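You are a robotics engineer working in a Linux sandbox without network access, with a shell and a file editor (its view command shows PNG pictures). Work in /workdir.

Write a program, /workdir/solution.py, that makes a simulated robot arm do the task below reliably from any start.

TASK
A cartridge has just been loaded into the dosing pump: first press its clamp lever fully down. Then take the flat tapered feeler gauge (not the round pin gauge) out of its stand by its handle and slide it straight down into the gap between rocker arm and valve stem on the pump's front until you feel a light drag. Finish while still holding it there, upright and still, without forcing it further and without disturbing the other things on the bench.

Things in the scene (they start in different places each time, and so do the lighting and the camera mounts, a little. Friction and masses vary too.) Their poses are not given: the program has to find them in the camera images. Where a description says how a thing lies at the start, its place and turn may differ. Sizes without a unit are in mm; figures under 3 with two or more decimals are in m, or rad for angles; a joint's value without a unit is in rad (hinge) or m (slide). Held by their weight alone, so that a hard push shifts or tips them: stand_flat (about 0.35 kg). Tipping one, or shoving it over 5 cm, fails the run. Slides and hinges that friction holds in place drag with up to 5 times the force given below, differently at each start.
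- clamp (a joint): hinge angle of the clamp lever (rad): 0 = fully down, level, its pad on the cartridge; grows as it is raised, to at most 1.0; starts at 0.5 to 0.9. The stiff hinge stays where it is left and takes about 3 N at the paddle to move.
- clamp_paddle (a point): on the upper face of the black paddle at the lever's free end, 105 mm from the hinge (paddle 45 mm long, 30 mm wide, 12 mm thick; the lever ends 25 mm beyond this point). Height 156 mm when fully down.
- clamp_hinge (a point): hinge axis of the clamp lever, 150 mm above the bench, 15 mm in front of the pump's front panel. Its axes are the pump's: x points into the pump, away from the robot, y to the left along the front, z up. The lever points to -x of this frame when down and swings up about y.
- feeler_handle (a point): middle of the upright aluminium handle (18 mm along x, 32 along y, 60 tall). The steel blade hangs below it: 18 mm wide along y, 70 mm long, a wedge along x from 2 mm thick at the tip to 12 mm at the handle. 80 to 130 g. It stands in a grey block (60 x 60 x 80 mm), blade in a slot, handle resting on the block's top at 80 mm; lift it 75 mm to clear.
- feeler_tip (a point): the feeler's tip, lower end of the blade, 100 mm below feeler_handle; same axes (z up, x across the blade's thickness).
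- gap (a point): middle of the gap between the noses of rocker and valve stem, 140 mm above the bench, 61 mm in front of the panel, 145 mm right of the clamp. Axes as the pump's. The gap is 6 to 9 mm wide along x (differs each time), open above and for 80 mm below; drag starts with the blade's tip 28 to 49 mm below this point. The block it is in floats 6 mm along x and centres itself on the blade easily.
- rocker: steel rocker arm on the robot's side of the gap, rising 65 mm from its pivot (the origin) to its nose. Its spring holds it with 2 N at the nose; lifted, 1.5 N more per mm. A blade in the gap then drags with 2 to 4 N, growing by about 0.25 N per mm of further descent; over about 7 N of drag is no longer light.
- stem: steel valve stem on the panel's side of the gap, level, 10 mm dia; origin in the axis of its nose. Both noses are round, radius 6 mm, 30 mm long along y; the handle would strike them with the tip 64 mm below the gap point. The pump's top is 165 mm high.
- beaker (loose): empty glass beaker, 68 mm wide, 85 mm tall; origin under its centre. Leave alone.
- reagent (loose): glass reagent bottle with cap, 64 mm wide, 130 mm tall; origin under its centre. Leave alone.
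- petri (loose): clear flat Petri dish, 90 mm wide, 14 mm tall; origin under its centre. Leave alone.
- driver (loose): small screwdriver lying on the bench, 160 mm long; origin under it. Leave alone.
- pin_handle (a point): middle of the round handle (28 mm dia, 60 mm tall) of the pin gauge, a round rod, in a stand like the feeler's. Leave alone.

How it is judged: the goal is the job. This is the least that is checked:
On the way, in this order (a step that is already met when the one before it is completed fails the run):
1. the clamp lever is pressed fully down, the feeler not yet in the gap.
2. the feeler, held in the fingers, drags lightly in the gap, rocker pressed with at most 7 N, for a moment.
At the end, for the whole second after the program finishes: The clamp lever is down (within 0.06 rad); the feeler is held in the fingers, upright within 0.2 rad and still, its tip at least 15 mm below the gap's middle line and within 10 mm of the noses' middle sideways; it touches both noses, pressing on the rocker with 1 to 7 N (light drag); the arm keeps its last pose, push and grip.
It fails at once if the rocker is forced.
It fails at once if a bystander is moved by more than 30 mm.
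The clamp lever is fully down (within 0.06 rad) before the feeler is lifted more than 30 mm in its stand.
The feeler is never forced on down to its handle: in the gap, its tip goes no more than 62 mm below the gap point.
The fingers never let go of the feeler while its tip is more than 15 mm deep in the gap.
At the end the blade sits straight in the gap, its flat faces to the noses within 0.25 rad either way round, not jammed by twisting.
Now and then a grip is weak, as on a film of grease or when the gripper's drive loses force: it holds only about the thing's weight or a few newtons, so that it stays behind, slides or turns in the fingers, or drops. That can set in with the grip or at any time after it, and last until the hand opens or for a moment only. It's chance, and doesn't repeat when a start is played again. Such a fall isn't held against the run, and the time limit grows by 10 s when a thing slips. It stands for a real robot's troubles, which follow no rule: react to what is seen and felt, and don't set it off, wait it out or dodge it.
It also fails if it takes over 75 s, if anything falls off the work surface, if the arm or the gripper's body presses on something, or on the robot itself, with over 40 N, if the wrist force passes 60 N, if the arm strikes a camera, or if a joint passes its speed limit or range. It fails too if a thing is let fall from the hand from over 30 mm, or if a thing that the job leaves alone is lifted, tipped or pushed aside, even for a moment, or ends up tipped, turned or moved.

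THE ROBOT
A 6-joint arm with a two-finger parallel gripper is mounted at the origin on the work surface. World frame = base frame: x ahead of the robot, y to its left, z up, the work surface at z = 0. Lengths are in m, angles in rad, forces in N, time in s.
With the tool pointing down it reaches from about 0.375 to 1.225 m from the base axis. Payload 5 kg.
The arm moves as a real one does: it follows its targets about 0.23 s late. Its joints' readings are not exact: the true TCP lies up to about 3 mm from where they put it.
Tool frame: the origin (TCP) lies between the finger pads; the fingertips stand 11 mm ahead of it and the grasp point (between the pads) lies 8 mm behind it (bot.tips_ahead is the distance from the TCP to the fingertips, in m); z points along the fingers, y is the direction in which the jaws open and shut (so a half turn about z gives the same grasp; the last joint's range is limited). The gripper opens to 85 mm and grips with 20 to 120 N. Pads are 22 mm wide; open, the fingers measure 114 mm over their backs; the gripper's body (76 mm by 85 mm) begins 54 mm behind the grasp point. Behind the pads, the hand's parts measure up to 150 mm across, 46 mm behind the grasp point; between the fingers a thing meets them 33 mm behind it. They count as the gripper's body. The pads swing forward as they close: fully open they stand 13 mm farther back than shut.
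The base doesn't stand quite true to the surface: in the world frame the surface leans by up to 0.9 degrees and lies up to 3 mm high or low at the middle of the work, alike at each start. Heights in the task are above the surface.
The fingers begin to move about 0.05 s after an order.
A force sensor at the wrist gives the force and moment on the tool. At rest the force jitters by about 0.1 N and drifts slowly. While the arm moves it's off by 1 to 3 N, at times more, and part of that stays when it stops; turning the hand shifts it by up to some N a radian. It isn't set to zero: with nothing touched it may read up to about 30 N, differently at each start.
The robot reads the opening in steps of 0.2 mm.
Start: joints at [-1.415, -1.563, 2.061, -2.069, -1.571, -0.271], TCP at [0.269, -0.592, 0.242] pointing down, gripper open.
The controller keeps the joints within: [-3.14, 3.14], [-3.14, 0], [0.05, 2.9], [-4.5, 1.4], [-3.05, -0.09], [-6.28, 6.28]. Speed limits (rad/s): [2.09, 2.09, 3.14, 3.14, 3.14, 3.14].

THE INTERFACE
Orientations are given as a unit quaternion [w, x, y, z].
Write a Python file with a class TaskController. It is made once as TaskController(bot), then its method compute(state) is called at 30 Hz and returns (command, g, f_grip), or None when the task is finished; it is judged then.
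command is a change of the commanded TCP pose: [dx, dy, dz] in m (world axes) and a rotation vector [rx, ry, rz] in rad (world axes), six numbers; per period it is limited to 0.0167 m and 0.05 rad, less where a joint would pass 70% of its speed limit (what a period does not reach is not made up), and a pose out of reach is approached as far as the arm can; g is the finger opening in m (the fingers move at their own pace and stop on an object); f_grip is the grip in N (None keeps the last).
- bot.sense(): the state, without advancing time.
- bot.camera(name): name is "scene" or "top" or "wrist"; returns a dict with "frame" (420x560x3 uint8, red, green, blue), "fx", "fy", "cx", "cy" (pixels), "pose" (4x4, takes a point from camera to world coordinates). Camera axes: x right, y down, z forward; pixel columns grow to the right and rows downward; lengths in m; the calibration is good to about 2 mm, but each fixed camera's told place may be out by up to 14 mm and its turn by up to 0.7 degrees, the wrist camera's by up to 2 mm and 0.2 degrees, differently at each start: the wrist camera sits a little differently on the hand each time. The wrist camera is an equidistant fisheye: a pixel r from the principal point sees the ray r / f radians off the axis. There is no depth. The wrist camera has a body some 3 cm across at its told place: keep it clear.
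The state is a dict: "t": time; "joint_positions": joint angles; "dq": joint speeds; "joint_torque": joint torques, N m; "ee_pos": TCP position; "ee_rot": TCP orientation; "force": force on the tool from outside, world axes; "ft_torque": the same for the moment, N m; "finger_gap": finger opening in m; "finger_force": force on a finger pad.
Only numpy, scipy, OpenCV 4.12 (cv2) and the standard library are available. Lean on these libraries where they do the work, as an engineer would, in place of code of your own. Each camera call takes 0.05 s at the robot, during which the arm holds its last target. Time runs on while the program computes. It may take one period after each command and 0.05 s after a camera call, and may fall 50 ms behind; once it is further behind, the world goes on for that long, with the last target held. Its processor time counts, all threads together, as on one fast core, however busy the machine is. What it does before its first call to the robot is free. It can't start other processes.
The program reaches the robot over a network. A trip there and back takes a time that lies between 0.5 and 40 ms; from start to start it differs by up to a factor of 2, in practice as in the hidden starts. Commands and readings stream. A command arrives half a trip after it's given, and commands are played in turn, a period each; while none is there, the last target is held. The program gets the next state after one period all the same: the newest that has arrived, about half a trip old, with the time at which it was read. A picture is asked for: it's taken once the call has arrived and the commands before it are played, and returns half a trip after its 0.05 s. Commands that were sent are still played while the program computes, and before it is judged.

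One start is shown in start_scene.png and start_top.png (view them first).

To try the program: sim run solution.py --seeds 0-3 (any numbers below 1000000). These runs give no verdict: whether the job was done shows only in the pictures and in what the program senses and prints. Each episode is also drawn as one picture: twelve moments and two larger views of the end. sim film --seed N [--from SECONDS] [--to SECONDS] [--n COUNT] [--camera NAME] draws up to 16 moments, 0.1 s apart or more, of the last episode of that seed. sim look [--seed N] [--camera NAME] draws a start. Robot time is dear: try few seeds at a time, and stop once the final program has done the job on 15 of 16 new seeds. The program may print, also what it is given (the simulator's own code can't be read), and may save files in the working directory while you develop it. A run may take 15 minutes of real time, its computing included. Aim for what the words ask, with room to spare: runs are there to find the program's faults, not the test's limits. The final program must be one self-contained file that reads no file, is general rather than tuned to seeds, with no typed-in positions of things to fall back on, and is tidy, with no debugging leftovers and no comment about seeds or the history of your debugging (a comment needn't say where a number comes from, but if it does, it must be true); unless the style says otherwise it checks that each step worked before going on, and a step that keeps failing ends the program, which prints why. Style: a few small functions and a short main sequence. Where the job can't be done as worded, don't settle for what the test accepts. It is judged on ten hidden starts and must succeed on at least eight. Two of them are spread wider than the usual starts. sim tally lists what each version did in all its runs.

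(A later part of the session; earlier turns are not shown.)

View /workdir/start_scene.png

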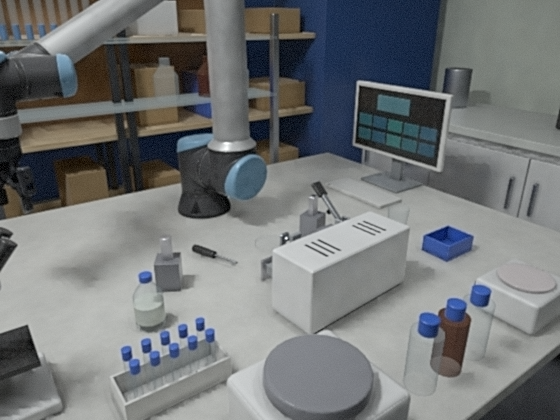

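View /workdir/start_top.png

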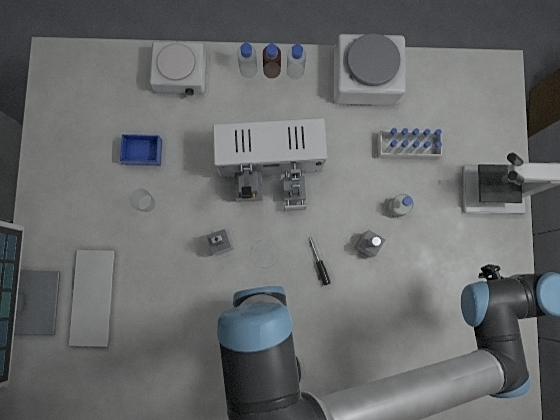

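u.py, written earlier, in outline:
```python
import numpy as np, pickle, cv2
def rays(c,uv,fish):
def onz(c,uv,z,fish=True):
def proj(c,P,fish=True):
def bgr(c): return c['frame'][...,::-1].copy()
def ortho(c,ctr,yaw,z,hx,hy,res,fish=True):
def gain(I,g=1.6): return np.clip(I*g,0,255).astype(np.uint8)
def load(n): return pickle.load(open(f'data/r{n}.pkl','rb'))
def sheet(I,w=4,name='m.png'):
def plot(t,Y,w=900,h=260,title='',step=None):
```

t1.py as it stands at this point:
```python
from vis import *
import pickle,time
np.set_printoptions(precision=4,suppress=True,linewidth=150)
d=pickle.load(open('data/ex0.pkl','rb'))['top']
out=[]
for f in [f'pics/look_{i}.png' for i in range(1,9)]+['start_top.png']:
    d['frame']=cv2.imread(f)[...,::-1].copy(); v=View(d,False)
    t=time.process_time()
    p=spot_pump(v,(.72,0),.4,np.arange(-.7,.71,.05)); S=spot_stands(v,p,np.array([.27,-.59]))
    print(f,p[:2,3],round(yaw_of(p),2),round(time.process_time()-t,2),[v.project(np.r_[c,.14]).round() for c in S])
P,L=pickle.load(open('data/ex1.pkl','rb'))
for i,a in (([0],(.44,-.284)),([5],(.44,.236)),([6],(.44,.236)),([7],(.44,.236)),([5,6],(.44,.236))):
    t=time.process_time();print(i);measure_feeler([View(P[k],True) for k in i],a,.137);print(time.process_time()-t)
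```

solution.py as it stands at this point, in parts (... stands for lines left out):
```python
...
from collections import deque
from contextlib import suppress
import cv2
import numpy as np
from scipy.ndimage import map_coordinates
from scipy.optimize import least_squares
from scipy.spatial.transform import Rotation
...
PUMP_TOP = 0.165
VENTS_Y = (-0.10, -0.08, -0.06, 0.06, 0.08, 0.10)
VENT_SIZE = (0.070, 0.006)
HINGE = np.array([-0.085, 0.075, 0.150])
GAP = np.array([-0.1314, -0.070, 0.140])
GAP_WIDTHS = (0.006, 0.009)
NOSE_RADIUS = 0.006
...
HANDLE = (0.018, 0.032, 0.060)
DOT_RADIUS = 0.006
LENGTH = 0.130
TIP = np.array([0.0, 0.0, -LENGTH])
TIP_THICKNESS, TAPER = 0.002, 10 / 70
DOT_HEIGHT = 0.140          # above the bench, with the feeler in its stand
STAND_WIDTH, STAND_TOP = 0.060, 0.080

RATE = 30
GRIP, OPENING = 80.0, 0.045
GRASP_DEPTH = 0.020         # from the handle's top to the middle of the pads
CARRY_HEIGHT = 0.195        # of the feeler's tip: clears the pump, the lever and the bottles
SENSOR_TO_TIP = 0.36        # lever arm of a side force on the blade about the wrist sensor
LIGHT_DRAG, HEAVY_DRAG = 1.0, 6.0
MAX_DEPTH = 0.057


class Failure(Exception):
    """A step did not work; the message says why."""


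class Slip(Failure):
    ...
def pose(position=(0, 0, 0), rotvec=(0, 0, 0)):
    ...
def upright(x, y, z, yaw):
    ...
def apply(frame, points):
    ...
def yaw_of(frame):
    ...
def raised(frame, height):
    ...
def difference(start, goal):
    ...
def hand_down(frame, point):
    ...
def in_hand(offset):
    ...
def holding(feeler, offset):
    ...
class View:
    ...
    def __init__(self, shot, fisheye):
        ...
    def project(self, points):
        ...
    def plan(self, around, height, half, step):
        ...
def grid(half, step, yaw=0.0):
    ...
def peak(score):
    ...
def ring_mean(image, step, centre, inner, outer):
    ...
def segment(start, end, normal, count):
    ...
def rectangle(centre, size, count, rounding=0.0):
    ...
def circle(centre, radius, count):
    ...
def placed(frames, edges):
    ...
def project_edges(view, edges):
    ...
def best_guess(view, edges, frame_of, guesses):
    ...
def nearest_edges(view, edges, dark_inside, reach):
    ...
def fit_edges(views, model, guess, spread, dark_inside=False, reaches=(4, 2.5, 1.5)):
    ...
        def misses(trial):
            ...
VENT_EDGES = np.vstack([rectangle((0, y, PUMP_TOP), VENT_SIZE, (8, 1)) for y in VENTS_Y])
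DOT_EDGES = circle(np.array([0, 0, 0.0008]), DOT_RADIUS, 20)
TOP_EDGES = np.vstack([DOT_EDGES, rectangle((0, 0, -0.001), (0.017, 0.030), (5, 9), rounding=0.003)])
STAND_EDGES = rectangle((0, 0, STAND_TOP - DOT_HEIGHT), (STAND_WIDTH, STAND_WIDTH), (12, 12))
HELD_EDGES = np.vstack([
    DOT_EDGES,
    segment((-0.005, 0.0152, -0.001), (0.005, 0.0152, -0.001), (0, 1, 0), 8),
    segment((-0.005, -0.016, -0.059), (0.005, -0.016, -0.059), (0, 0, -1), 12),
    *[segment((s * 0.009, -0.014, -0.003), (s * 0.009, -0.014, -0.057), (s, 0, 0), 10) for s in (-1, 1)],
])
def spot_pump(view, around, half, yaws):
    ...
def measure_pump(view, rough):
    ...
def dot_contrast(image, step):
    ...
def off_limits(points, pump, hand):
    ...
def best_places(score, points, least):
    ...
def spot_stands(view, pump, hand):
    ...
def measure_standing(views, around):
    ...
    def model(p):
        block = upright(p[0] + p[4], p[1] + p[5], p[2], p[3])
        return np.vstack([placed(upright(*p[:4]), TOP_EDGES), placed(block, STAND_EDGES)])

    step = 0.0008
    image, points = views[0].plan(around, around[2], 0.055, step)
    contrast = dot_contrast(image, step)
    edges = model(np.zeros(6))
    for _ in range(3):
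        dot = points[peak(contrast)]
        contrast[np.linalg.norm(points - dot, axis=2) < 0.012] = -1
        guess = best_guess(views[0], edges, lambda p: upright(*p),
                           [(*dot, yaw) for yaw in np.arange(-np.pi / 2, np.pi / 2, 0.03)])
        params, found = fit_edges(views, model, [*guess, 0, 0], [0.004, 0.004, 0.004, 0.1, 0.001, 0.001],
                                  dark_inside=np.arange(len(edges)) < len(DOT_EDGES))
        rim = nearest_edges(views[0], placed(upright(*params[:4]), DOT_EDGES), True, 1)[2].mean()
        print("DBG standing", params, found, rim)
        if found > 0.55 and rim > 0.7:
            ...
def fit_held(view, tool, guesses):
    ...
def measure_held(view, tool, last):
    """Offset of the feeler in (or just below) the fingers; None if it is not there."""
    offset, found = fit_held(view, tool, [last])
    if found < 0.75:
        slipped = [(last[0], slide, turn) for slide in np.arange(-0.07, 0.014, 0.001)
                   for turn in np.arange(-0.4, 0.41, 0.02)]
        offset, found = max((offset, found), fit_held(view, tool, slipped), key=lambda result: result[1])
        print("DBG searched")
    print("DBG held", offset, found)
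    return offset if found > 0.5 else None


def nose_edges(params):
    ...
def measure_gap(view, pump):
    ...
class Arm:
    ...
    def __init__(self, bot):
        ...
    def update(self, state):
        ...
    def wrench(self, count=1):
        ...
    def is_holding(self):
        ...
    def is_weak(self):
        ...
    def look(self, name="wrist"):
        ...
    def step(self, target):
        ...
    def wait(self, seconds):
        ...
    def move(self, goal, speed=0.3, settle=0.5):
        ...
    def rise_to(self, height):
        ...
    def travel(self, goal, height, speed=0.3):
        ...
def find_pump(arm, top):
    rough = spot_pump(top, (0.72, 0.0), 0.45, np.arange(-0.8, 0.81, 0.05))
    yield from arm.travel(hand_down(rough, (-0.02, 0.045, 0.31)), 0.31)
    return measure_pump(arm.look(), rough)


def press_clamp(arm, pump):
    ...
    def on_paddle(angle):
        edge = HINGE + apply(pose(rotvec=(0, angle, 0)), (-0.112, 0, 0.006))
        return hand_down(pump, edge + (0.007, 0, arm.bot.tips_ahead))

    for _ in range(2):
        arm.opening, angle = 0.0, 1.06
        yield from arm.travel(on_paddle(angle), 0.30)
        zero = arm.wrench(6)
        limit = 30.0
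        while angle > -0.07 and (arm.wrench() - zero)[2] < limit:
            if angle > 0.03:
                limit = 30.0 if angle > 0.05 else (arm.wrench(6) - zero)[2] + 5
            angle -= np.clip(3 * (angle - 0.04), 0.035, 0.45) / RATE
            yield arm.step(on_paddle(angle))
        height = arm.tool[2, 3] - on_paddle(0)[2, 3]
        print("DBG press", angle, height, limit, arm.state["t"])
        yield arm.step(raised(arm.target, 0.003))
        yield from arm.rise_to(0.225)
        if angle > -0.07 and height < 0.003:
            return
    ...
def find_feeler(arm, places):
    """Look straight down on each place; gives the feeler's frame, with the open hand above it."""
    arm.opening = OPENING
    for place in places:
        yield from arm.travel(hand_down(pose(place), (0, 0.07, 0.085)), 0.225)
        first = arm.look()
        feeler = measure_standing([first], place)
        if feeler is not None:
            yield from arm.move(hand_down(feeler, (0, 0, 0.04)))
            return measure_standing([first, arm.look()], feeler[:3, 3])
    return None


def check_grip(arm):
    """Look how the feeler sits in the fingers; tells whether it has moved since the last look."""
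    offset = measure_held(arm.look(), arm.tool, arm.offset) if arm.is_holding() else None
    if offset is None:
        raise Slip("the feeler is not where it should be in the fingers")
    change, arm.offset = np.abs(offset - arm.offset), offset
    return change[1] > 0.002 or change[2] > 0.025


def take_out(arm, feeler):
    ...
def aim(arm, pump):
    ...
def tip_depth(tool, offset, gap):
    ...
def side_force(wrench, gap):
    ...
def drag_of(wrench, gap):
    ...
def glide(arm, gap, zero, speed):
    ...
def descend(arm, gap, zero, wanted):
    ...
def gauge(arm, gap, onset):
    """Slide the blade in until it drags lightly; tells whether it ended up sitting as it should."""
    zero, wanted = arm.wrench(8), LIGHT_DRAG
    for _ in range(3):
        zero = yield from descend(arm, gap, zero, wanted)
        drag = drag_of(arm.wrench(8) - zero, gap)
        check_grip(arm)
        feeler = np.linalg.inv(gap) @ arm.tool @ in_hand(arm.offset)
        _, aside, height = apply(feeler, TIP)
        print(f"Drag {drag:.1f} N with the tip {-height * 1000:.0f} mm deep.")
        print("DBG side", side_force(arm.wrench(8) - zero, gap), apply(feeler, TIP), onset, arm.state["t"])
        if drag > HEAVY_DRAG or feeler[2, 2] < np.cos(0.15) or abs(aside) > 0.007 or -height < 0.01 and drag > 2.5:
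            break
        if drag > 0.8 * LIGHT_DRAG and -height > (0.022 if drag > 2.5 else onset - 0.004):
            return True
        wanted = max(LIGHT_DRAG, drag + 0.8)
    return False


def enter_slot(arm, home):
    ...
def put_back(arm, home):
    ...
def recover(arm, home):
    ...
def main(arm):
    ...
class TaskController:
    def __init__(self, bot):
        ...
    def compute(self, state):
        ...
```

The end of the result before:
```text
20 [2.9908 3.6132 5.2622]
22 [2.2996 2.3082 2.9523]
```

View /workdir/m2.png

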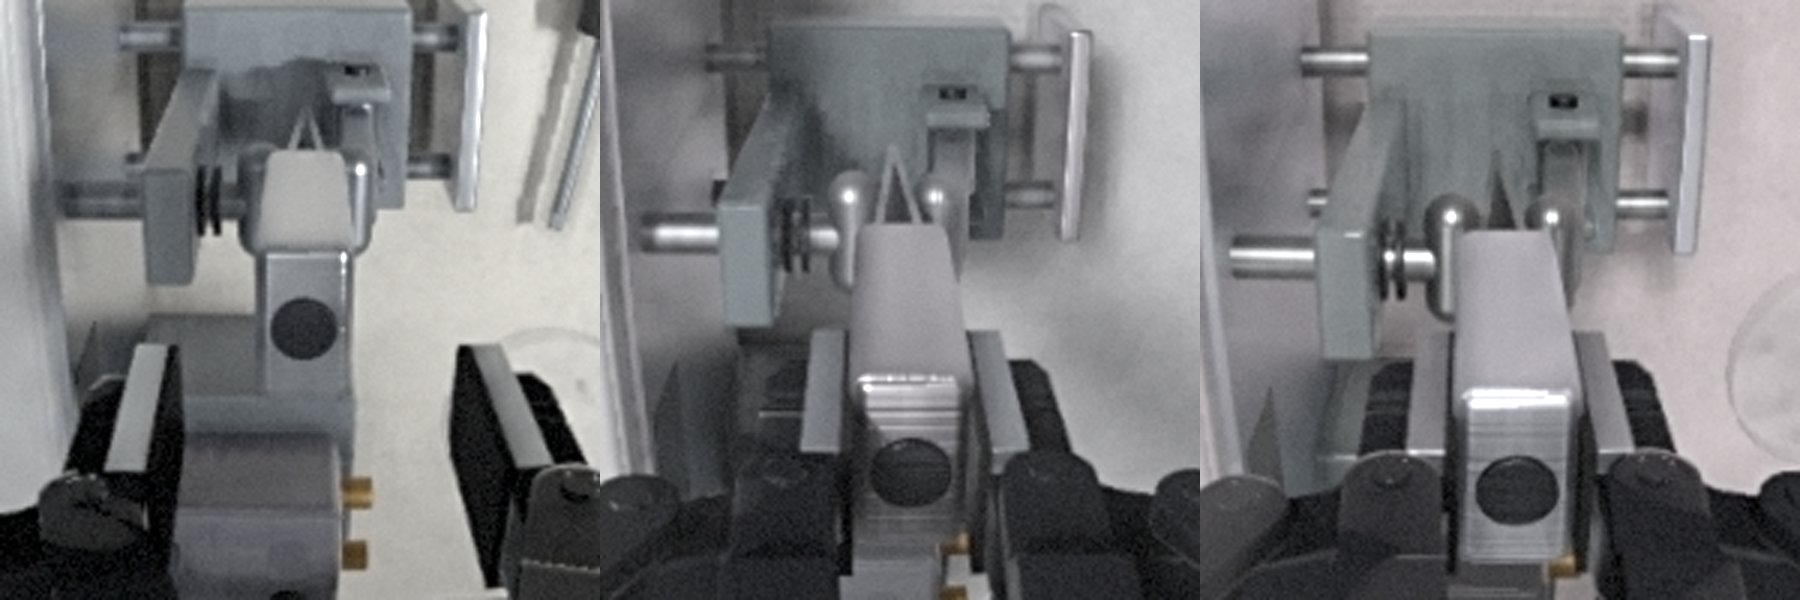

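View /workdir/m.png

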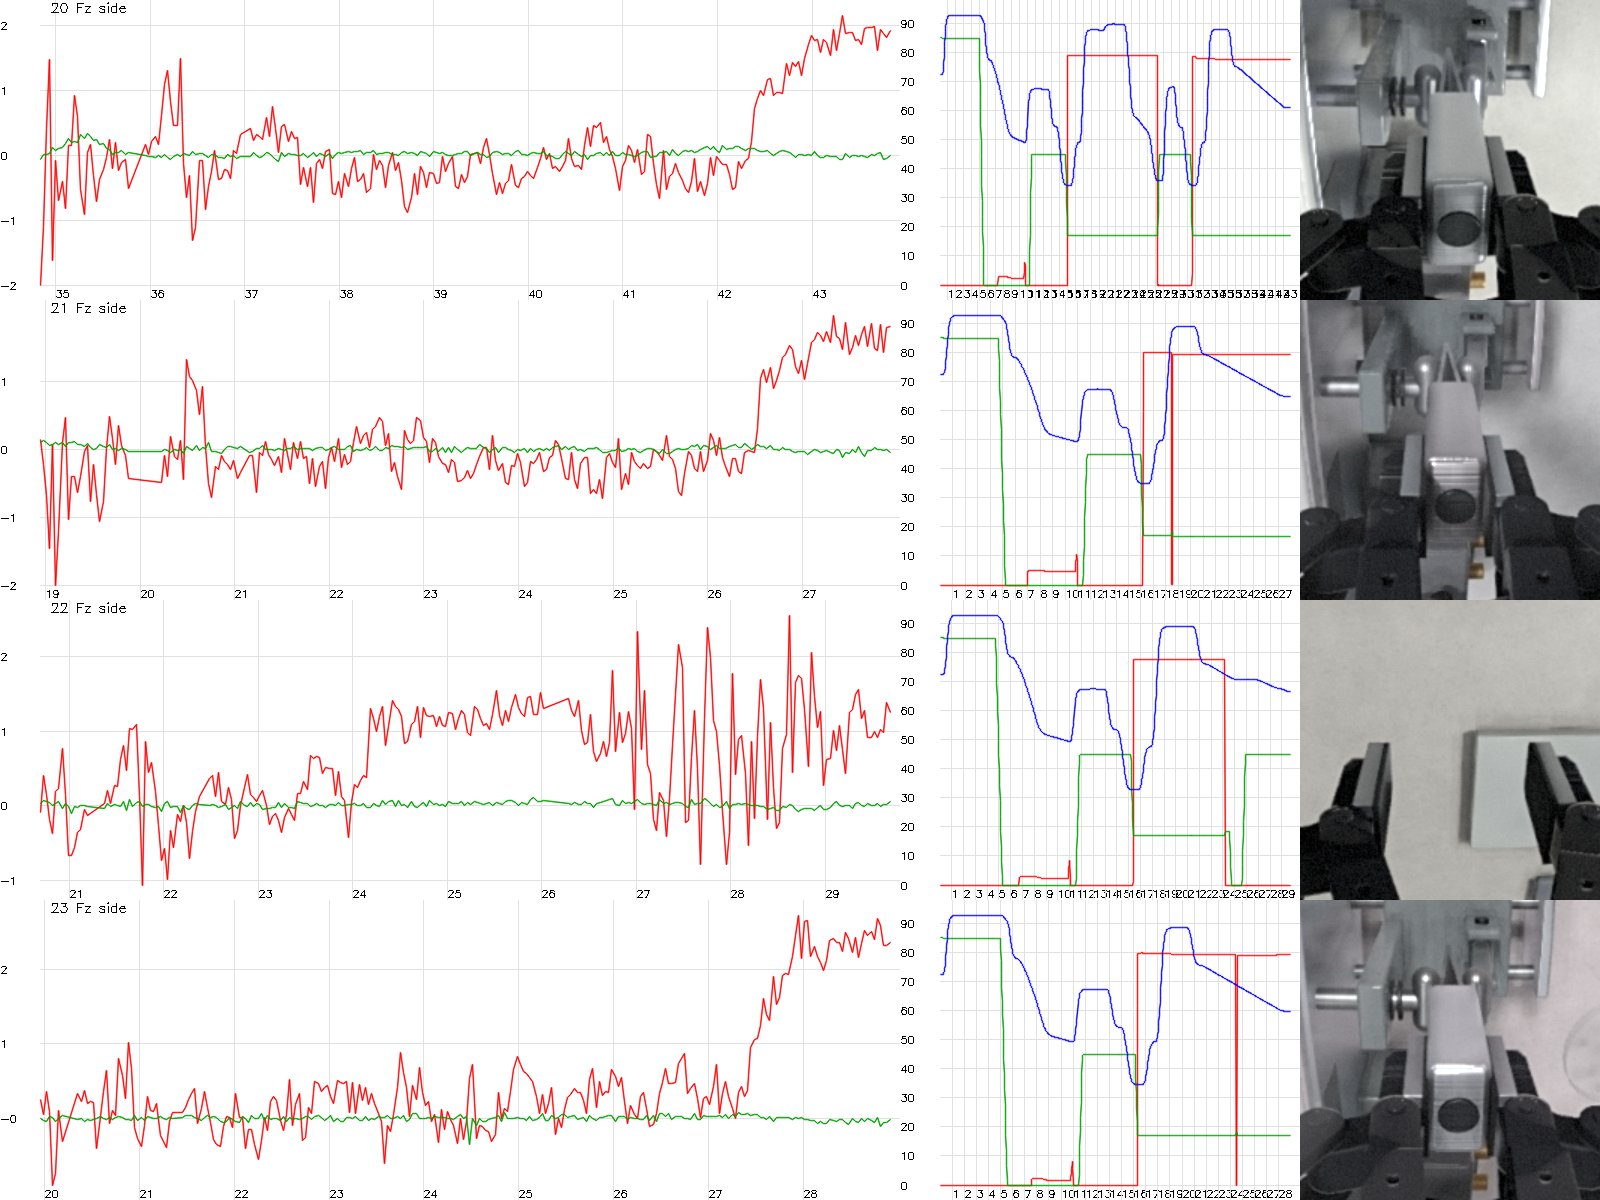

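```bash
cd /workdir; python3 - <<'E'
s=open('solution.py').read()
def rep(a,b):
    global s
    assert s.count(a)>=1,a
    s=s.replace(a,b)
rep('''    if found < 0.75:
        slipped = [(last[0], slide, turn) for slide in np.arange(-0.07, 0.014, 0.001)
                   for turn in np.arange(-0.4, 0.41, 0.02)]
''','''    for shift in (0, 0.0015, -0.0015, 0.003, -0.003):
        if found > (0.6 if shift else 0.75):
            break
        slipped = [(last[0] + shift, slide, turn) for slide in np.arange(-0.085, 0.014, 0.001)
                   for turn in np.arange(-0.36, 0.37, 0.02)]
''')
rep('found > 0.55 and rim > 0.7','found > 0.45 and rim > 0.75')
rep('''            return measure_standing([first, arm.look()], feeler[:3, 3])
''','''            refined = measure_standing([first, arm.look()], feeler[:3, 3])
            return feeler if refined is None else refined
''')
rep('LIGHT_DRAG, HEAVY_DRAG = 1.0, 6.0','LIGHT_DRAG, HEAVY_DRAG = 1.1, 6.0')
rep('MAX_DEPTH = 0.057','MAX_DEPTH = 0.057           # of the tip below the gap point: keeps the handle off the noses')
rep('''        if drag > HEAVY_DRAG or feeler[2, 2] < np.cos(0.15) or abs(aside) > 0.007 or -height < 0.01 and drag > 2.5:
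            break
        if drag > 0.8 * LIGHT_DRAG and -height > (0.022 if drag > 2.5 else onset - 0.004):
            return True
        wanted = max(LIGHT_DRAG, drag + 0.8)
''','''        if drag > HEAVY_DRAG or feeler[2, 2] < np.cos(0.15) or abs(aside) > 0.007:
            break
        if drag > 2.5:          # too much to be sensor error: either the drag or the tip on a nose
            return -height > 0.022
        if drag > LIGHT_DRAG and -height > onset - 0.004:
            return True
        wanted = max(LIGHT_DRAG, drag + 0.5)
''')
rep('''    change, arm.offset = np.abs(offset - arm.offset), offset
    return change[1] > 0.002 or change[2] > 0.025
''','''    (_, slide, turn), arm.offset = np.abs(offset - arm.offset), offset
    if slide > 0.002:
        print(f"The feeler has slid {slide * 1000:.0f} mm in the fingers.")
    return slide > 0.002 or turn > 0.025
''')
rep('''        limit = 30.0
        while angle > -0.07 and (arm.wrench() - zero)[2] < limit:
            if angle > 0.03:
                limit = 30.0 if angle > 0.05 else (arm.wrench(6) - zero)[2] + 5
''','''        limit = 30.0
        while angle > -0.07 and (arm.wrench() - zero)[2] < limit:
            if 0.03 < angle < 0.05:     # nearly down: the stop is felt as a rise above the hinge's friction
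                limit = (arm.wrench(6) - zero)[2] + 5
''')
rep('height < 0.003:\n','height < 0.004:\n            print("Clamp lever pressed down to its stop.")\n')
rep('''    rough = spot_pump(top, (0.72, 0.0), 0.45,''','''    """Pump frame: roughly from the top picture, then exactly from a wrist picture of its vents."""
    rough = spot_pump(top, *SEARCH_AREA,''')
rep('RATE = 30\n','SEARCH_AREA = (0.72, 0.0), 0.45     # middle and half width of the bench searched for the pump\n\nRATE = 30\n')
open('sol_dbg.py','w').write(s)
open('solution.py','w').write(''.join(l for l in s.splitlines(True) if 'DBG' not in l))
E
cat > t7.py <<'E'
from u import *
from sol_dbg import *
def tool(c): st=c['st'];return pose(st['ee_pos'],Rotation.from_quat(st['ee_rot'],scalar_first=True).as_rotvec())
P,L=load(22);measure_held(View(P[-2],True),tool(P[-2]),np.array([.0015,0,0]))
print('empty hand');measure_held(View(P[-1],True),tool(P[-1]),np.array([.0015,0,0]))
P,L=pickle.load(open('data/ex1.pkl','rb'))
print('empty over gap');measure_held(View(P[2],True),tool(P[2]),np.array([.0015,0,0]))
print('pin',measure_standing([View(P[0],True)],np.array([.45,-.29,.14])))
c=load(11)[0][-1];print('pin',measure_standing([View(c,True)],onz(c,[435,253],.14)[0]))
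c=load(21)[0][-4];print('pin',c['name'])
E
python3 t7.py; (cat sol_dbg.py; echo "MODE='gapdrop'"; cat inj.py dbg.py) > dev.py; sim run dev.py --seeds 18
```

```text
DBG searched
DBG searched
DBG searched
DBG held [ 0.0011 -0.071   0.3   ] 0.65
empty hand
DBG searched
DBG searched
DBG searched
DBG searched
DBG searched
DBG held [ 0.0006 -0.0673 -0.3309] 0.18333333333333332
empty over gap
DBG searched
DBG searched
DBG searched
DBG searched
DBG searched
DBG held [ 0.0039 -0.0275 -0.0575] 0.35
DBG standing [ 0.4601 -0.2915  0.1215 -0.1231  0.0033  0.0009] 0.2604166666666667 0.4716155
DBG standing [ 0.4591 -0.3293  0.1388  0.4295  0.0019  0.0016] 0.46875 0.46397805
DBG standing [ 0.4311 -0.3038  0.1187 -0.7591  0.0019  0.0004] 0.2604166666666667 0.63456583
pin None
DBG standing [ 0.4843  0.317   0.1411 -0.5646 -0.0036 -0.0002] 0.2604166666666667 0.86452496
DBG standing [ 0.4877  0.331   0.1245  0.7647  0.0044 -0.0005] 0.25 0.6062913
DBG standing [ 0.4747  0.2353  0.1491  1.4965  0.0051 -0.0008] 0.34375 0.8050388
pin None
pin wrist
seed 18: ran (48.9 s, 0.48 s of it while the program computed)
  peaks (forces smoothed over 0.04 s; joint_speed as a share of its limit): {'wrist_N': 17.16, 'joint_speed': 0.31}
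  printed:
    DBG pump [ 0.6469 -0.0516 -0.0003 -0.1772] 1.0
    DBG press -0.02389819685128895 -0.001543673123099193 9.95988931585091 10.9
    Clamp lever pressed down to its stop.
    DBG standing [ 0.3971  0.3403  0.138  -0.1202 -0.0012 -0.0008] 0.8333333333333334 1.0
    DBG standing [ 0.3971  0.3404  0.1374 -0.1233 -0.0009 -0.0009] 0.84375 1.0
    DBG across [0.0013 0.     0.    ]
    DBG held [0.0014 0.     0.0031] 0.9166666666666666
    Gripping afresh: the feeler slid while being lifted.
    DBG standing [ 0.399   0.3397  0.1374 -0.1211 -0.003  -0.0002] 0.8854166666666666 1.0
    DBG standing [ 0.3991  0.3398  0.1375 -0.1223 -0.0027 -0.0003] 0.875 1.0
    DBG across [0.0014 0.     0.    ]
    DBG held [0.0013 0.0002 0.0053] 0.95
    DBG held [ 0.0014 -0.      0.0056] 0.8666666666666667
    DBG gap [-0.0002 -0.0008  0.008 ] 0.625 0.04212860094978848
    DBG held [0.0014 0.0001 0.0046] 0.9666666666666667
    Gripping afresh: the feeler is not where it should be in the fingers.
    DBG searched
    DBG held [ 0.0015 -0.0526  0.0056] 0.75
    DBG across [0.0013 0.     0.    ]
    DBG held [0.0012 0.0013 0.007 ] 0.9
    DBG held [0.0013 0.0009 0.0116] 0.9166666666666666
    DBG gap [-0.0002 -0.0008  0.0078] 0.625 0.04080454097198572
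    DBG held [0.0014 0.001  0.0075] 0.7833333333333333
    DBG held [0.0013 0.0011 0.0066] 0.8666666666666667
    Drag 2.1 N with the tip 49 mm deep.
    DBG side -0.08513048168609104 [ 0.     -0.0006 -0.049 ] 0.04080454097198572 47.4583
    Done: holding the feeler in the gap.
    grip log [(16.35, 77.9), (16.38, 77.9), (16.62, 17.8), (19.0, 0.0), (23.73, 77.9), (23.76, 77.9), (31.55, 0.0), (31.58, 0.0), (34.97, 82.6), (35.0, 82.6)]
    saved 24
seed 18 drawn, picture: /workdir/pics/film_25_18.png
1 run
```

```bash
cd /workdir; python3 - <<'E'
s=open('sol_dbg.py').read()
def rep(a,b):
    global s
    assert s.count(a)>=1,a
    s=s.replace(a,b)
rep('''                   for turn in np.arange(-0.36, 0.37, 0.02)]
''','''                   for turn in np.arange(-0.36, 0.37, 0.02) if slide > -0.035 or abs(turn) < 0.07]
''')
rep('offset if found > 0.5 else None','offset if found > 0.42 else None')
rep('GRIP / 3','GRIP / 2')
rep('the feeler slid while being lifted','the grip gave way during the lift')
open('sol_dbg.py','w').write(s)
open('solution.py','w').write(''.join(l for l in s.splitlines(True) if 'DBG' not in l))
E
python3 t7.py | grep -v "searched\|standing"; sed -n '/- the arm/,$p' solution.py; wc -l solution.py
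```

```text
DBG held [ 0.0012 -0.0561  0.0033] 0.5666666666666667
empty hand
DBG held [ 0.0039 -0.0115  0.3659] 0.13333333333333333
empty over gap
DBG held [ 0.0039 -0.0275 -0.0575] 0.35
pin None
pin None
pin wrist
# ---------------------------------------------------------------- the arm

class Arm:
    """Keeps the commanded pose and the latest readings, and makes smooth moves."""

    def __init__(self, bot):
        self.bot = bot
        self.wrenches = deque(maxlen=RATE)
        self.update(bot.sense())
        self.start = self.target = self.tool
        self.opening = 0.085
        self.offset = np.zeros(3)       # of the feeler in the hand, as last seen

    def update(self, state):
        self.state = state
        self.wrenches.append(np.r_[state["force"], state["ft_torque"]])
        self.tool = pose(state["ee_pos"], Rotation.from_quat(state["ee_rot"], scalar_first=True).as_rotvec())

    def wrench(self, count=1):
        """Force and moment at the wrist: median of the last readings."""
        return np.median(list(self.wrenches)[-count:], axis=0)

    def is_holding(self):
        return abs(self.state["finger_gap"] - HANDLE[0]) < 0.005

    def is_weak(self):
        return self.state["finger_force"] < GRIP / 2

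    def look(self, name="wrist"):
        return View(self.bot.camera(name), name == "wrist")

    def step(self, target):
        command = np.concatenate(difference(self.target, target))
        self.target = target
        return command, self.opening, GRIP

    def wait(self, seconds):
        for _ in range(round(seconds * RATE)):
            yield self.step(self.target)

    def move(self, goal, speed=0.3, settle=0.5):
        start, zero = self.target, self.wrench(3)
        shift, turn = difference(start, goal)
        count = int(RATE * 1.5 * max(np.linalg.norm(shift) / speed, np.linalg.norm(turn) / 1.0, 0.25))
        for u in np.arange(1, count + 1) / count:
            u = u * u * (3 - 2 * u)
            target = pose(rotvec=u * turn) @ start
            target[:3, 3] = start[:3, 3] + u * shift
            yield self.step(target)
            if np.linalg.norm((self.wrench() - zero)[:3]) > 40:
                yield self.step(self.tool)
                raise Failure("the hand ran into something")
        yield from self.wait(settle)

    def rise_to(self, height):
        if self.target[2, 3] < height - 0.002:
            yield from self.move(raised(self.target, height - self.target[2, 3]), settle=0)

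    def travel(self, goal, height, speed=0.3):
        """Up to a safe height, across, and down to the goal."""
        yield from self.rise_to(height)
        if goal[2, 3] < height - 0.002:
            yield from self.move(raised(goal, height - goal[2, 3]), speed, settle=0)
        yield from self.move(goal, speed)


# ---------------------------------------------------------------- the steps

def find_pump(arm, top):
    """Pump frame: roughly from the top picture, then exactly from a wrist picture of its vents."""
    rough = spot_pump(top, *SEARCH_AREA, np.arange(-0.8, 0.81, 0.05))
    yield from arm.travel(hand_down(rough, (-0.02, 0.045, 0.31)), 0.31)
    return measure_pump(arm.look(), rough)


def press_clamp(arm, pump):
    """Sweep the shut fingertips along the paddle's arc until the lever meets its stop."""
    def on_paddle(angle):
        edge = HINGE + apply(pose(rotvec=(0, angle, 0)), (-0.112, 0, 0.006))
        return hand_down(pump, edge + (0.007, 0, arm.bot.tips_ahead))

    for _ in range(2):
        arm.opening, angle = 0.0, 1.06
        yield from arm.travel(on_paddle(angle), 0.30)
        zero = arm.wrench(6)
        limit = 30.0
        while angle > -0.07 and (arm.wrench() - zero)[2] < limit:
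            if 0.03 < angle < 0.05:     # nearly down: the stop is felt as a rise above the hinge's friction
                limit = (arm.wrench(6) - zero)[2] + 5
            angle -= np.clip(3 * (angle - 0.04), 0.035, 0.45) / RATE
            yield arm.step(on_paddle(angle))
        height = arm.tool[2, 3] - on_paddle(0)[2, 3]
        yield arm.step(raised(arm.target, 0.003))
        yield from arm.rise_to(0.225)
        if angle > -0.07 and height < 0.004:
            print("Clamp lever pressed down to its stop.")
            return
    raise Failure("the clamp lever did not come down onto its stop")


def find_feeler(arm, places):
    """Look straight down on each place; gives the feeler's frame, with the open hand above it."""
    arm.opening = OPENING
    for place in places:
        yield from arm.travel(hand_down(pose(place), (0, 0.07, 0.085)), 0.225)
        first = arm.look()
        feeler = measure_standing([first], place)
        if feeler is not None:
            yield from arm.move(hand_down(feeler, (0, 0, 0.04)))
            refined = measure_standing([first, arm.look()], feeler[:3, 3])
            return feeler if refined is None else refined
    return None


def check_grip(arm):
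    """Look how the feeler sits in the fingers; tells whether it has moved since the last look."""
    offset = measure_held(arm.look(), arm.tool, arm.offset) if arm.is_holding() else None
    if offset is None:
        raise Slip("the feeler is not where it should be in the fingers")
    (_, slide, turn), arm.offset = np.abs(offset - arm.offset), offset
    if slide > 0.002:
        print(f"The feeler has slid {slide * 1000:.0f} mm in the fingers.")
    return slide > 0.002 or turn > 0.025


def take_out(arm, feeler):
    """Grasp the standing feeler and lift it, checking the grip before the blade comes free."""
    yield from arm.move(holding(feeler, (arm.offset[0], 0, 0)), 0.12, settle=0.4)
    arm.opening = 0.0
    yield from arm.wait(0.55)
    # The jaws centre the handle, so the offset seen across them is the wrist camera's error.
    centred = [(across, 0, 0) for across in np.arange(-0.007, 0.0071, 0.0005)]
    arm.offset = np.array([fit_held(arm.look(), arm.tool, centred)[0][0], 0, 0])
    if not arm.is_holding() or arm.is_weak():
        raise Slip("the fingers have no firm hold on the handle")
    yield from arm.move(raised(arm.target, 0.05), 0.12, settle=0.4)
    check_grip(arm)
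    if arm.is_weak() or abs(arm.offset[1]) > 0.006 or abs(arm.offset[2]) > 0.08:
        raise Slip("the grip gave way during the lift")


def aim(arm, pump):
    """Bring the tip just above the gap; gives the gap's frame and the depth from which to expect drag."""
    above = holding(pump @ pose((*GAP[:2], CARRY_HEIGHT + LENGTH)), arm.offset)
    yield from arm.travel(above, above[2, 3])
    check_grip(arm)
    gap, onset = measure_gap(arm.look(), pump)
    for _ in range(2):
        if arm.is_weak() or arm.offset[1] < -0.02:
            break
        yield from arm.move(holding(gap @ pose((0, 0, LENGTH + 0.012)), arm.offset), 0.1, settle=0.4)
        if not check_grip(arm):
            return gap, onset
    raise Slip("the grip on the feeler is weak")


def tip_depth(tool, offset, gap):
    return gap[2, 3] - apply(tool @ in_hand(offset), TIP)[2]


def side_force(wrench, gap):
    """Force across the blade, from the wrist moment, which is far less noisy than the wrist force."""
    return -wrench[3:] @ gap[:3, 1] / SENSOR_TO_TIP


def drag_of(wrench, gap):
    """Upward force on the blade, less the friction that comes from leaning on one nose only."""
    return wrench[2] - 0.4 * abs(side_force(wrench, gap))


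def glide(arm, gap, zero, speed):
    """One period of descent, giving way to any side force on the blade."""
    side = side_force(arm.wrench(2) - zero, gap)
    give = 0.0004 * (side - np.clip(side, -0.1, 0.1))
    return arm.step(pose((give * gap[:3, 0] - speed * gap[:3, 2]) / RATE) @ arm.target)


def descend(arm, gap, zero, wanted):
    """Slide down until the wanted drag has lasted for some millimetres; gives the updated zero."""
    free, lasted = [], 0
    while lasted < 10 and tip_depth(arm.target, arm.offset, gap) < MAX_DEPTH:
        felt = arm.wrench(2) - zero
        if felt[2] > 4 or not arm.is_holding():
            break
        lasted = lasted + 1 if drag_of(arm.wrench(9) - zero, gap) > wanted else 0
        if tip_depth(arm.tool, arm.offset, gap) < 0.022 and abs(side_force(felt, gap)) < 0.3:
            free.append(arm.wrench()[2])
        if len(free) > 20:
            zero = np.r_[zero[:2], np.median(free[-75:]), zero[3:]]
        yield glide(arm, gap, zero, 0.008)
    for _ in range(RATE // 2):
        yield glide(arm, gap, zero, 0.0)
    yield from arm.wait(0.4)
    return zero


def gauge(arm, gap, onset):
    """Slide the blade in until it drags lightly; tells whether it ended up sitting as it should."""
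    zero, wanted = arm.wrench(8), LIGHT_DRAG
    for _ in range(3):
        zero = yield from descend(arm, gap, zero, wanted)
        drag = drag_of(arm.wrench(8) - zero, gap)
        check_grip(arm)
        feeler = np.linalg.inv(gap) @ arm.tool @ in_hand(arm.offset)
        _, aside, height = apply(feeler, TIP)
        print(f"Drag {drag:.1f} N with the tip {-height * 1000:.0f} mm deep.")
        if drag > HEAVY_DRAG or feeler[2, 2] < np.cos(0.15) or abs(aside) > 0.007:
            break
        if drag > 2.5:          # too much to be sensor error: either the drag or the tip on a nose
            return -height > 0.022
        if drag > LIGHT_DRAG and -height > onset - 0.004:
            return True
        wanted = max(LIGHT_DRAG, drag + 0.5)
    return False


def enter_slot(arm, home):
    """Carry the feeler back over its stand and feel for the slot with the tip."""
    above = holding(raised(home, CARRY_HEIGHT + LENGTH - DOT_HEIGHT), arm.offset)
    yield from arm.travel(above, above[2, 3])
    check_grip(arm)
    for shift in (0, 0.003, -0.003, 0.006, -0.006):
        seat = holding(home @ pose((0, shift, 0)), arm.offset)
        yield from arm.move(raised(seat, 0.078), 0.15, settle=0.4)
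        zero = arm.wrench(4)
        while (arm.wrench(2) - zero)[2] < 3:
            if arm.tool[2, 3] < seat[2, 3] + 0.063:
                return
            yield arm.step(raised(arm.target, -0.012 / RATE))
        yield from arm.rise_to(seat[2, 3] + 0.078)
    raise Failure("the feeler does not go back into its stand")


def put_back(arm, home):
    """Lower the feeler into its stand."""
    feeler = arm.tool @ in_hand(arm.offset)
    if np.linalg.norm(feeler[:2, 3] - home[:2, 3]) > 0.02:
        yield from enter_slot(arm, home)
    height = holding(home, arm.offset)[2, 3] + 0.005 - arm.target[2, 3]
    if height < 0:
        yield from arm.move(raised(arm.target, height), 0.08, settle=0.3)


def recover(arm, home):
    """After a slip, get the feeler standing and the hand open above it; gives the feeler's frame."""
    if arm.is_holding():
        with suppress(Slip):    # if it drops on the way, it is looked for below
            yield from put_back(arm, home)
    arm.opening = OPENING
    yield from arm.wait(0.5)
    if np.linalg.norm(arm.tool[:2, 3] - home[:2, 3]) > 0.02:
        offset = measure_held(arm.look(), arm.tool, arm.offset)
        if offset is not None:  # caught upright by the gap
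            return arm.tool @ in_hand(offset)
    feeler = yield from find_feeler(arm, [home[:3, 3]])
    if feeler is None:
        raise Failure("the feeler has fallen and stands neither in its stand nor in the gap")
    return feeler


def main(arm):
    top = arm.look("top")
    pump = yield from find_pump(arm, top)
    yield from press_clamp(arm, pump)
    home = feeler = yield from find_feeler(arm, spot_stands(top, pump, arm.start))
    if home is None:
        raise Failure("the flat feeler gauge is not to be seen in any stand")
    for _ in range(5):
        try:
            yield from take_out(arm, feeler)
            for _ in range(3):
                gap, onset = yield from aim(arm, pump)
                if (yield from gauge(arm, gap, onset)):
                    print("Done: holding the feeler in the gap.")
                    return
            raise Failure("the blade does not come to a light drag in the gap")
        except Slip as slip:
            print(f"Gripping afresh: {slip}.")
            feeler = yield from recover(arm, home)
    raise Failure("the feeler keeps slipping")


class TaskController:
    def __init__(self, bot):
        self.arm = Arm(bot)
        self.job = main(self.arm)

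    def compute(self, state):
        self.arm.update(state)
        try:
            return next(self.job, None)
        except Failure as failure:
            print(f"Stopped: {failure}.")
            return None
651 solution.py
```

```bash
cd /workdir; python3 - <<'E'
s=open('sol_dbg.py').read()
def rep(a,b):
    global s
    assert s.count(a)==1,a
    s=s.replace(a,b)
rep('''    check_grip(arm)
    for shift in (0, 0.003''','''    with suppress(Slip):        # if it cannot be seen, go by where it was last and by feel
        check_grip(arm)
    for shift in (0, 0.003''')
rep("if arm.tool[2, 3] < seat[2, 3] + 0.063:","if arm.tool[2, 3] < seat[2, 3] + 0.063 or not arm.is_holding():")
rep("    if height < 0:\n","    if height < 0 and arm.is_holding():\n")
rep('''        with suppress(Slip):    # if it drops on the way, it is looked for below
            yield from put_back(arm, home)
''','''        yield from put_back(arm, home)
''')
rep("return -height > 0.022\n","return 0.022 < -height < MAX_DEPTH + 0.003\n")
rep("np.linalg.norm(turn) / 1.0, 0.25","np.linalg.norm(turn) / TURN_SPEED, 0.25")
rep("RATE = 30\n","RATE = 30\nTURN_SPEED = 1.0\n")
open('sol_dbg.py','w').write(s)
open('solution.py','w').write(''.join(l for l in s.splitlines(True) if 'DBG' not in l))
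E
sim run solution.py --seeds 100-107 | grep -v printed
```

```text
seed 100: ran (29.43 s, 0.22 s of it while the program computed)
  peaks (forces smoothed over 0.04 s; joint_speed as a share of its limit): {'wrist_N': 15.59, 'joint_speed': 0.29}
    Clamp lever pressed down to its stop.
    Drag 2.3 N with the tip 49 mm deep.
    Done: holding the feeler in the gap.
seed 101: ran (31.48 s, 0.21 s of it while the program computed)
  peaks (forces smoothed over 0.04 s; joint_speed as a share of its limit): {'wrist_N': 15.17, 'joint_speed': 0.27}
    Clamp lever pressed down to its stop.
    Drag 2.1 N with the tip 57 mm deep.
    Done: holding the feeler in the gap.
seed 102: ran (30.8 s, 0.2 s of it while the program computed)
  peaks (forces smoothed over 0.04 s; joint_speed as a share of its limit): {'wrist_N': 21.24, 'joint_speed': 0.35}
    Clamp lever pressed down to its stop.
    Drag 2.1 N with the tip 45 mm deep.
    Done: holding the feeler in the gap.
seed 103: ran (33.72 s, 0.21 s of it while the program computed)
  peaks (forces smoothed over 0.04 s; joint_speed as a share of its limit): {'wrist_N': 18.78, 'joint_speed': 0.42}
    Clamp lever pressed down to its stop.
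    Drag 2.3 N with the tip 38 mm deep.
    Done: holding the feeler in the gap.
seed 104: ran (32.87 s, 0.27 s of it while the program computed)
  peaks (forces smoothed over 0.04 s; joint_speed as a share of its limit): {'wrist_N': 22.43, 'joint_speed': 0.36}
    Clamp lever pressed down to its stop.
    Drag 1.8 N with the tip 50 mm deep.
    Done: holding the feeler in the gap.
seed 105: ran (28.4 s, 0.23 s of it while the program computed)
  peaks (forces smoothed over 0.04 s; joint_speed as a share of its limit): {'wrist_N': 14.39, 'joint_speed': 0.31}
    Clamp lever pressed down to its stop.
    Drag 1.5 N with the tip 38 mm deep.
    Done: holding the feeler in the gap.
seed 106: ran (30.27 s, 0.23 s of it while the program computed)
  peaks (forces smoothed over 0.04 s; joint_speed as a share of its limit): {'wrist_N': 15.57, 'joint_speed': 0.26}
    Clamp lever pressed down to its stop.
    Drag 2.1 N with the tip 36 mm deep.
    Done: holding the feeler in the gap.
seed 107: ran (31.12 s, 0.26 s of it while the program computed)
  peaks (forces smoothed over 0.04 s; joint_speed as a share of its limit): {'wrist_N': 16.56, 'joint_speed': 0.29}
    Clamp lever pressed down to its stop.
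    Drag 0.5 N with the tip -4 mm deep.
    Drag 2.2 N with the tip 42 mm deep.
    Done: holding the feeler in the gap.
seed 100 drawn, picture: /workdir/pics/film_33_100.png
seed 101 drawn, picture: /workdir/pics/film_33_101.png
seed 102 drawn, picture: /workdir/pics/film_33_102.png
seed 103 drawn, picture: /workdir/pics/film_33_103.png
seed 104 drawn, picture: /workdir/pics/film_33_104.png
seed 105 drawn, picture: /workdir/pics/film_33_105.png
seed 106 drawn, picture: /workdir/pics/film_33_106.png
seed 107 drawn, picture: /workdir/pics/film_33_107.png
8 run
```

```bash
cd /workdir; sim run solution.py --seeds 108-115 | grep -v printed; python3 -c "
from u import *
import glob
I=[]
for s in range(100,116):
    f=cv2.imread(glob.glob(f'pics/film_*_{s}.png')[0]);I.append(gain(f[800:1110,60:520],1.4));cv2.putText(I[-1],str(s),(5,20),0,.7,(0,255,255),2)
sheet(I,4)"
```

View /workdir/m.png

View /workdir/pics/film_33_101.png

```text
seed 108: ran (35.67 s, 0.21 s of it while the program computed)
  peaks (forces smoothed over 0.04 s; joint_speed as a share of its limit): {'wrist_N': 21.48, 'joint_speed': 0.36}
    Clamp lever pressed down to its stop.
    Gripping afresh: the feeler is not where it should be in the fingers.
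    Drag 2.1 N with the tip 37 mm deep.
    Done: holding the feeler in the gap.
seed 109: ran (40.58 s, 0.23 s of it while the program computed)
  peaks (forces smoothed over 0.04 s; joint_speed as a share of its limit): {'wrist_N': 25.55, 'joint_speed': 0.35}
    Clamp lever pressed down to its stop.
    Gripping afresh: the grip gave way during the lift.
    Drag 1.3 N with the tip -4 mm deep.
    Drag 2.1 N with the tip 46 mm deep.
    Done: holding the feeler in the gap.
seed 110: ran (34.21 s, 0.21 s of it while the program computed)
  peaks (forces smoothed over 0.04 s; joint_speed as a share of its limit): {'wrist_N': 22.25, 'joint_speed': 0.28}
    Clamp lever pressed down to its stop.
    Drag 2.1 N with the tip 51 mm deep.
    Done: holding the feeler in the gap.
seed 111: ran (35.26 s, 0.21 s of it while the program computed)
  peaks (forces smoothed over 0.04 s; joint_speed as a share of its limit): {'wrist_N': 24.11, 'joint_speed': 0.28}
    Clamp lever pressed down to its stop.
    Drag 14.4 N with the tip -5 mm deep.
    Drag 20.8 N with the tip -6 mm deep.
    Drag 19.4 N with the tip -6 mm deep.
    Stopped: the blade does not come to a light drag in the gap.
seed 112: ran (38.08 s, 0.16 s of it while the program computed)
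  peaks (forces smoothed over 0.04 s; joint_speed as a share of its limit): {'wrist_N': 13.45, 'joint_speed': 0.35}
    Clamp lever pressed down to its stop.
    Gripping afresh: the feeler is not where it should be in the fingers.
    Drag 1.4 N with the tip 43 mm deep.
    Done: holding the feeler in the gap.
seed 113: ran (30.13 s, 0.17 s of it while the program computed)
  peaks (forces smoothed over 0.04 s; joint_speed as a share of its limit): {'wrist_N': 22.07, 'joint_speed': 0.38}
    Clamp lever pressed down to its stop.
    Drag 1.9 N with the tip 54 mm deep.
    Done: holding the feeler in the gap.
seed 114: ran (31.72 s, 0.25 s of it while the program computed)
  peaks (forces smoothed over 0.04 s; joint_speed as a share of its limit): {'wrist_N': 13.84, 'joint_speed': 0.38}
    Clamp lever pressed down to its stop.
    Drag 2.2 N with the tip 47 mm deep.
    Done: holding the feeler in the gap.
seed 115: ran (28.85 s, 0.27 s of it while the program computed)
  peaks (forces smoothed over 0.04 s; joint_speed as a share of its limit): {'wrist_N': 19.4, 'joint_speed': 0.34}
    Clamp lever pressed down to its stop.
    The feeler has slid 6 mm in the fingers.
    Drag 1.8 N with the tip 36 mm deep.
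    Done: holding the feeler in the gap.
seed 108 drawn, picture: /workdir/pics/film_41_108.png
seed 109 drawn, picture: /workdir/pics/film_41_109.png
seed 110 drawn, picture: /workdir/pics/film_41_110.png
seed 111 drawn, picture: /workdir/pics/film_41_111.png
seed 112 drawn, picture: /workdir/pics/film_41_112.png
seed 113 drawn, picture: /workdir/pics/film_41_113.png
seed 114 drawn, picture: /workdir/pics/film_41_114.png
seed 115 drawn, picture: /workdir/pics/film_41_115.png
8 run
```

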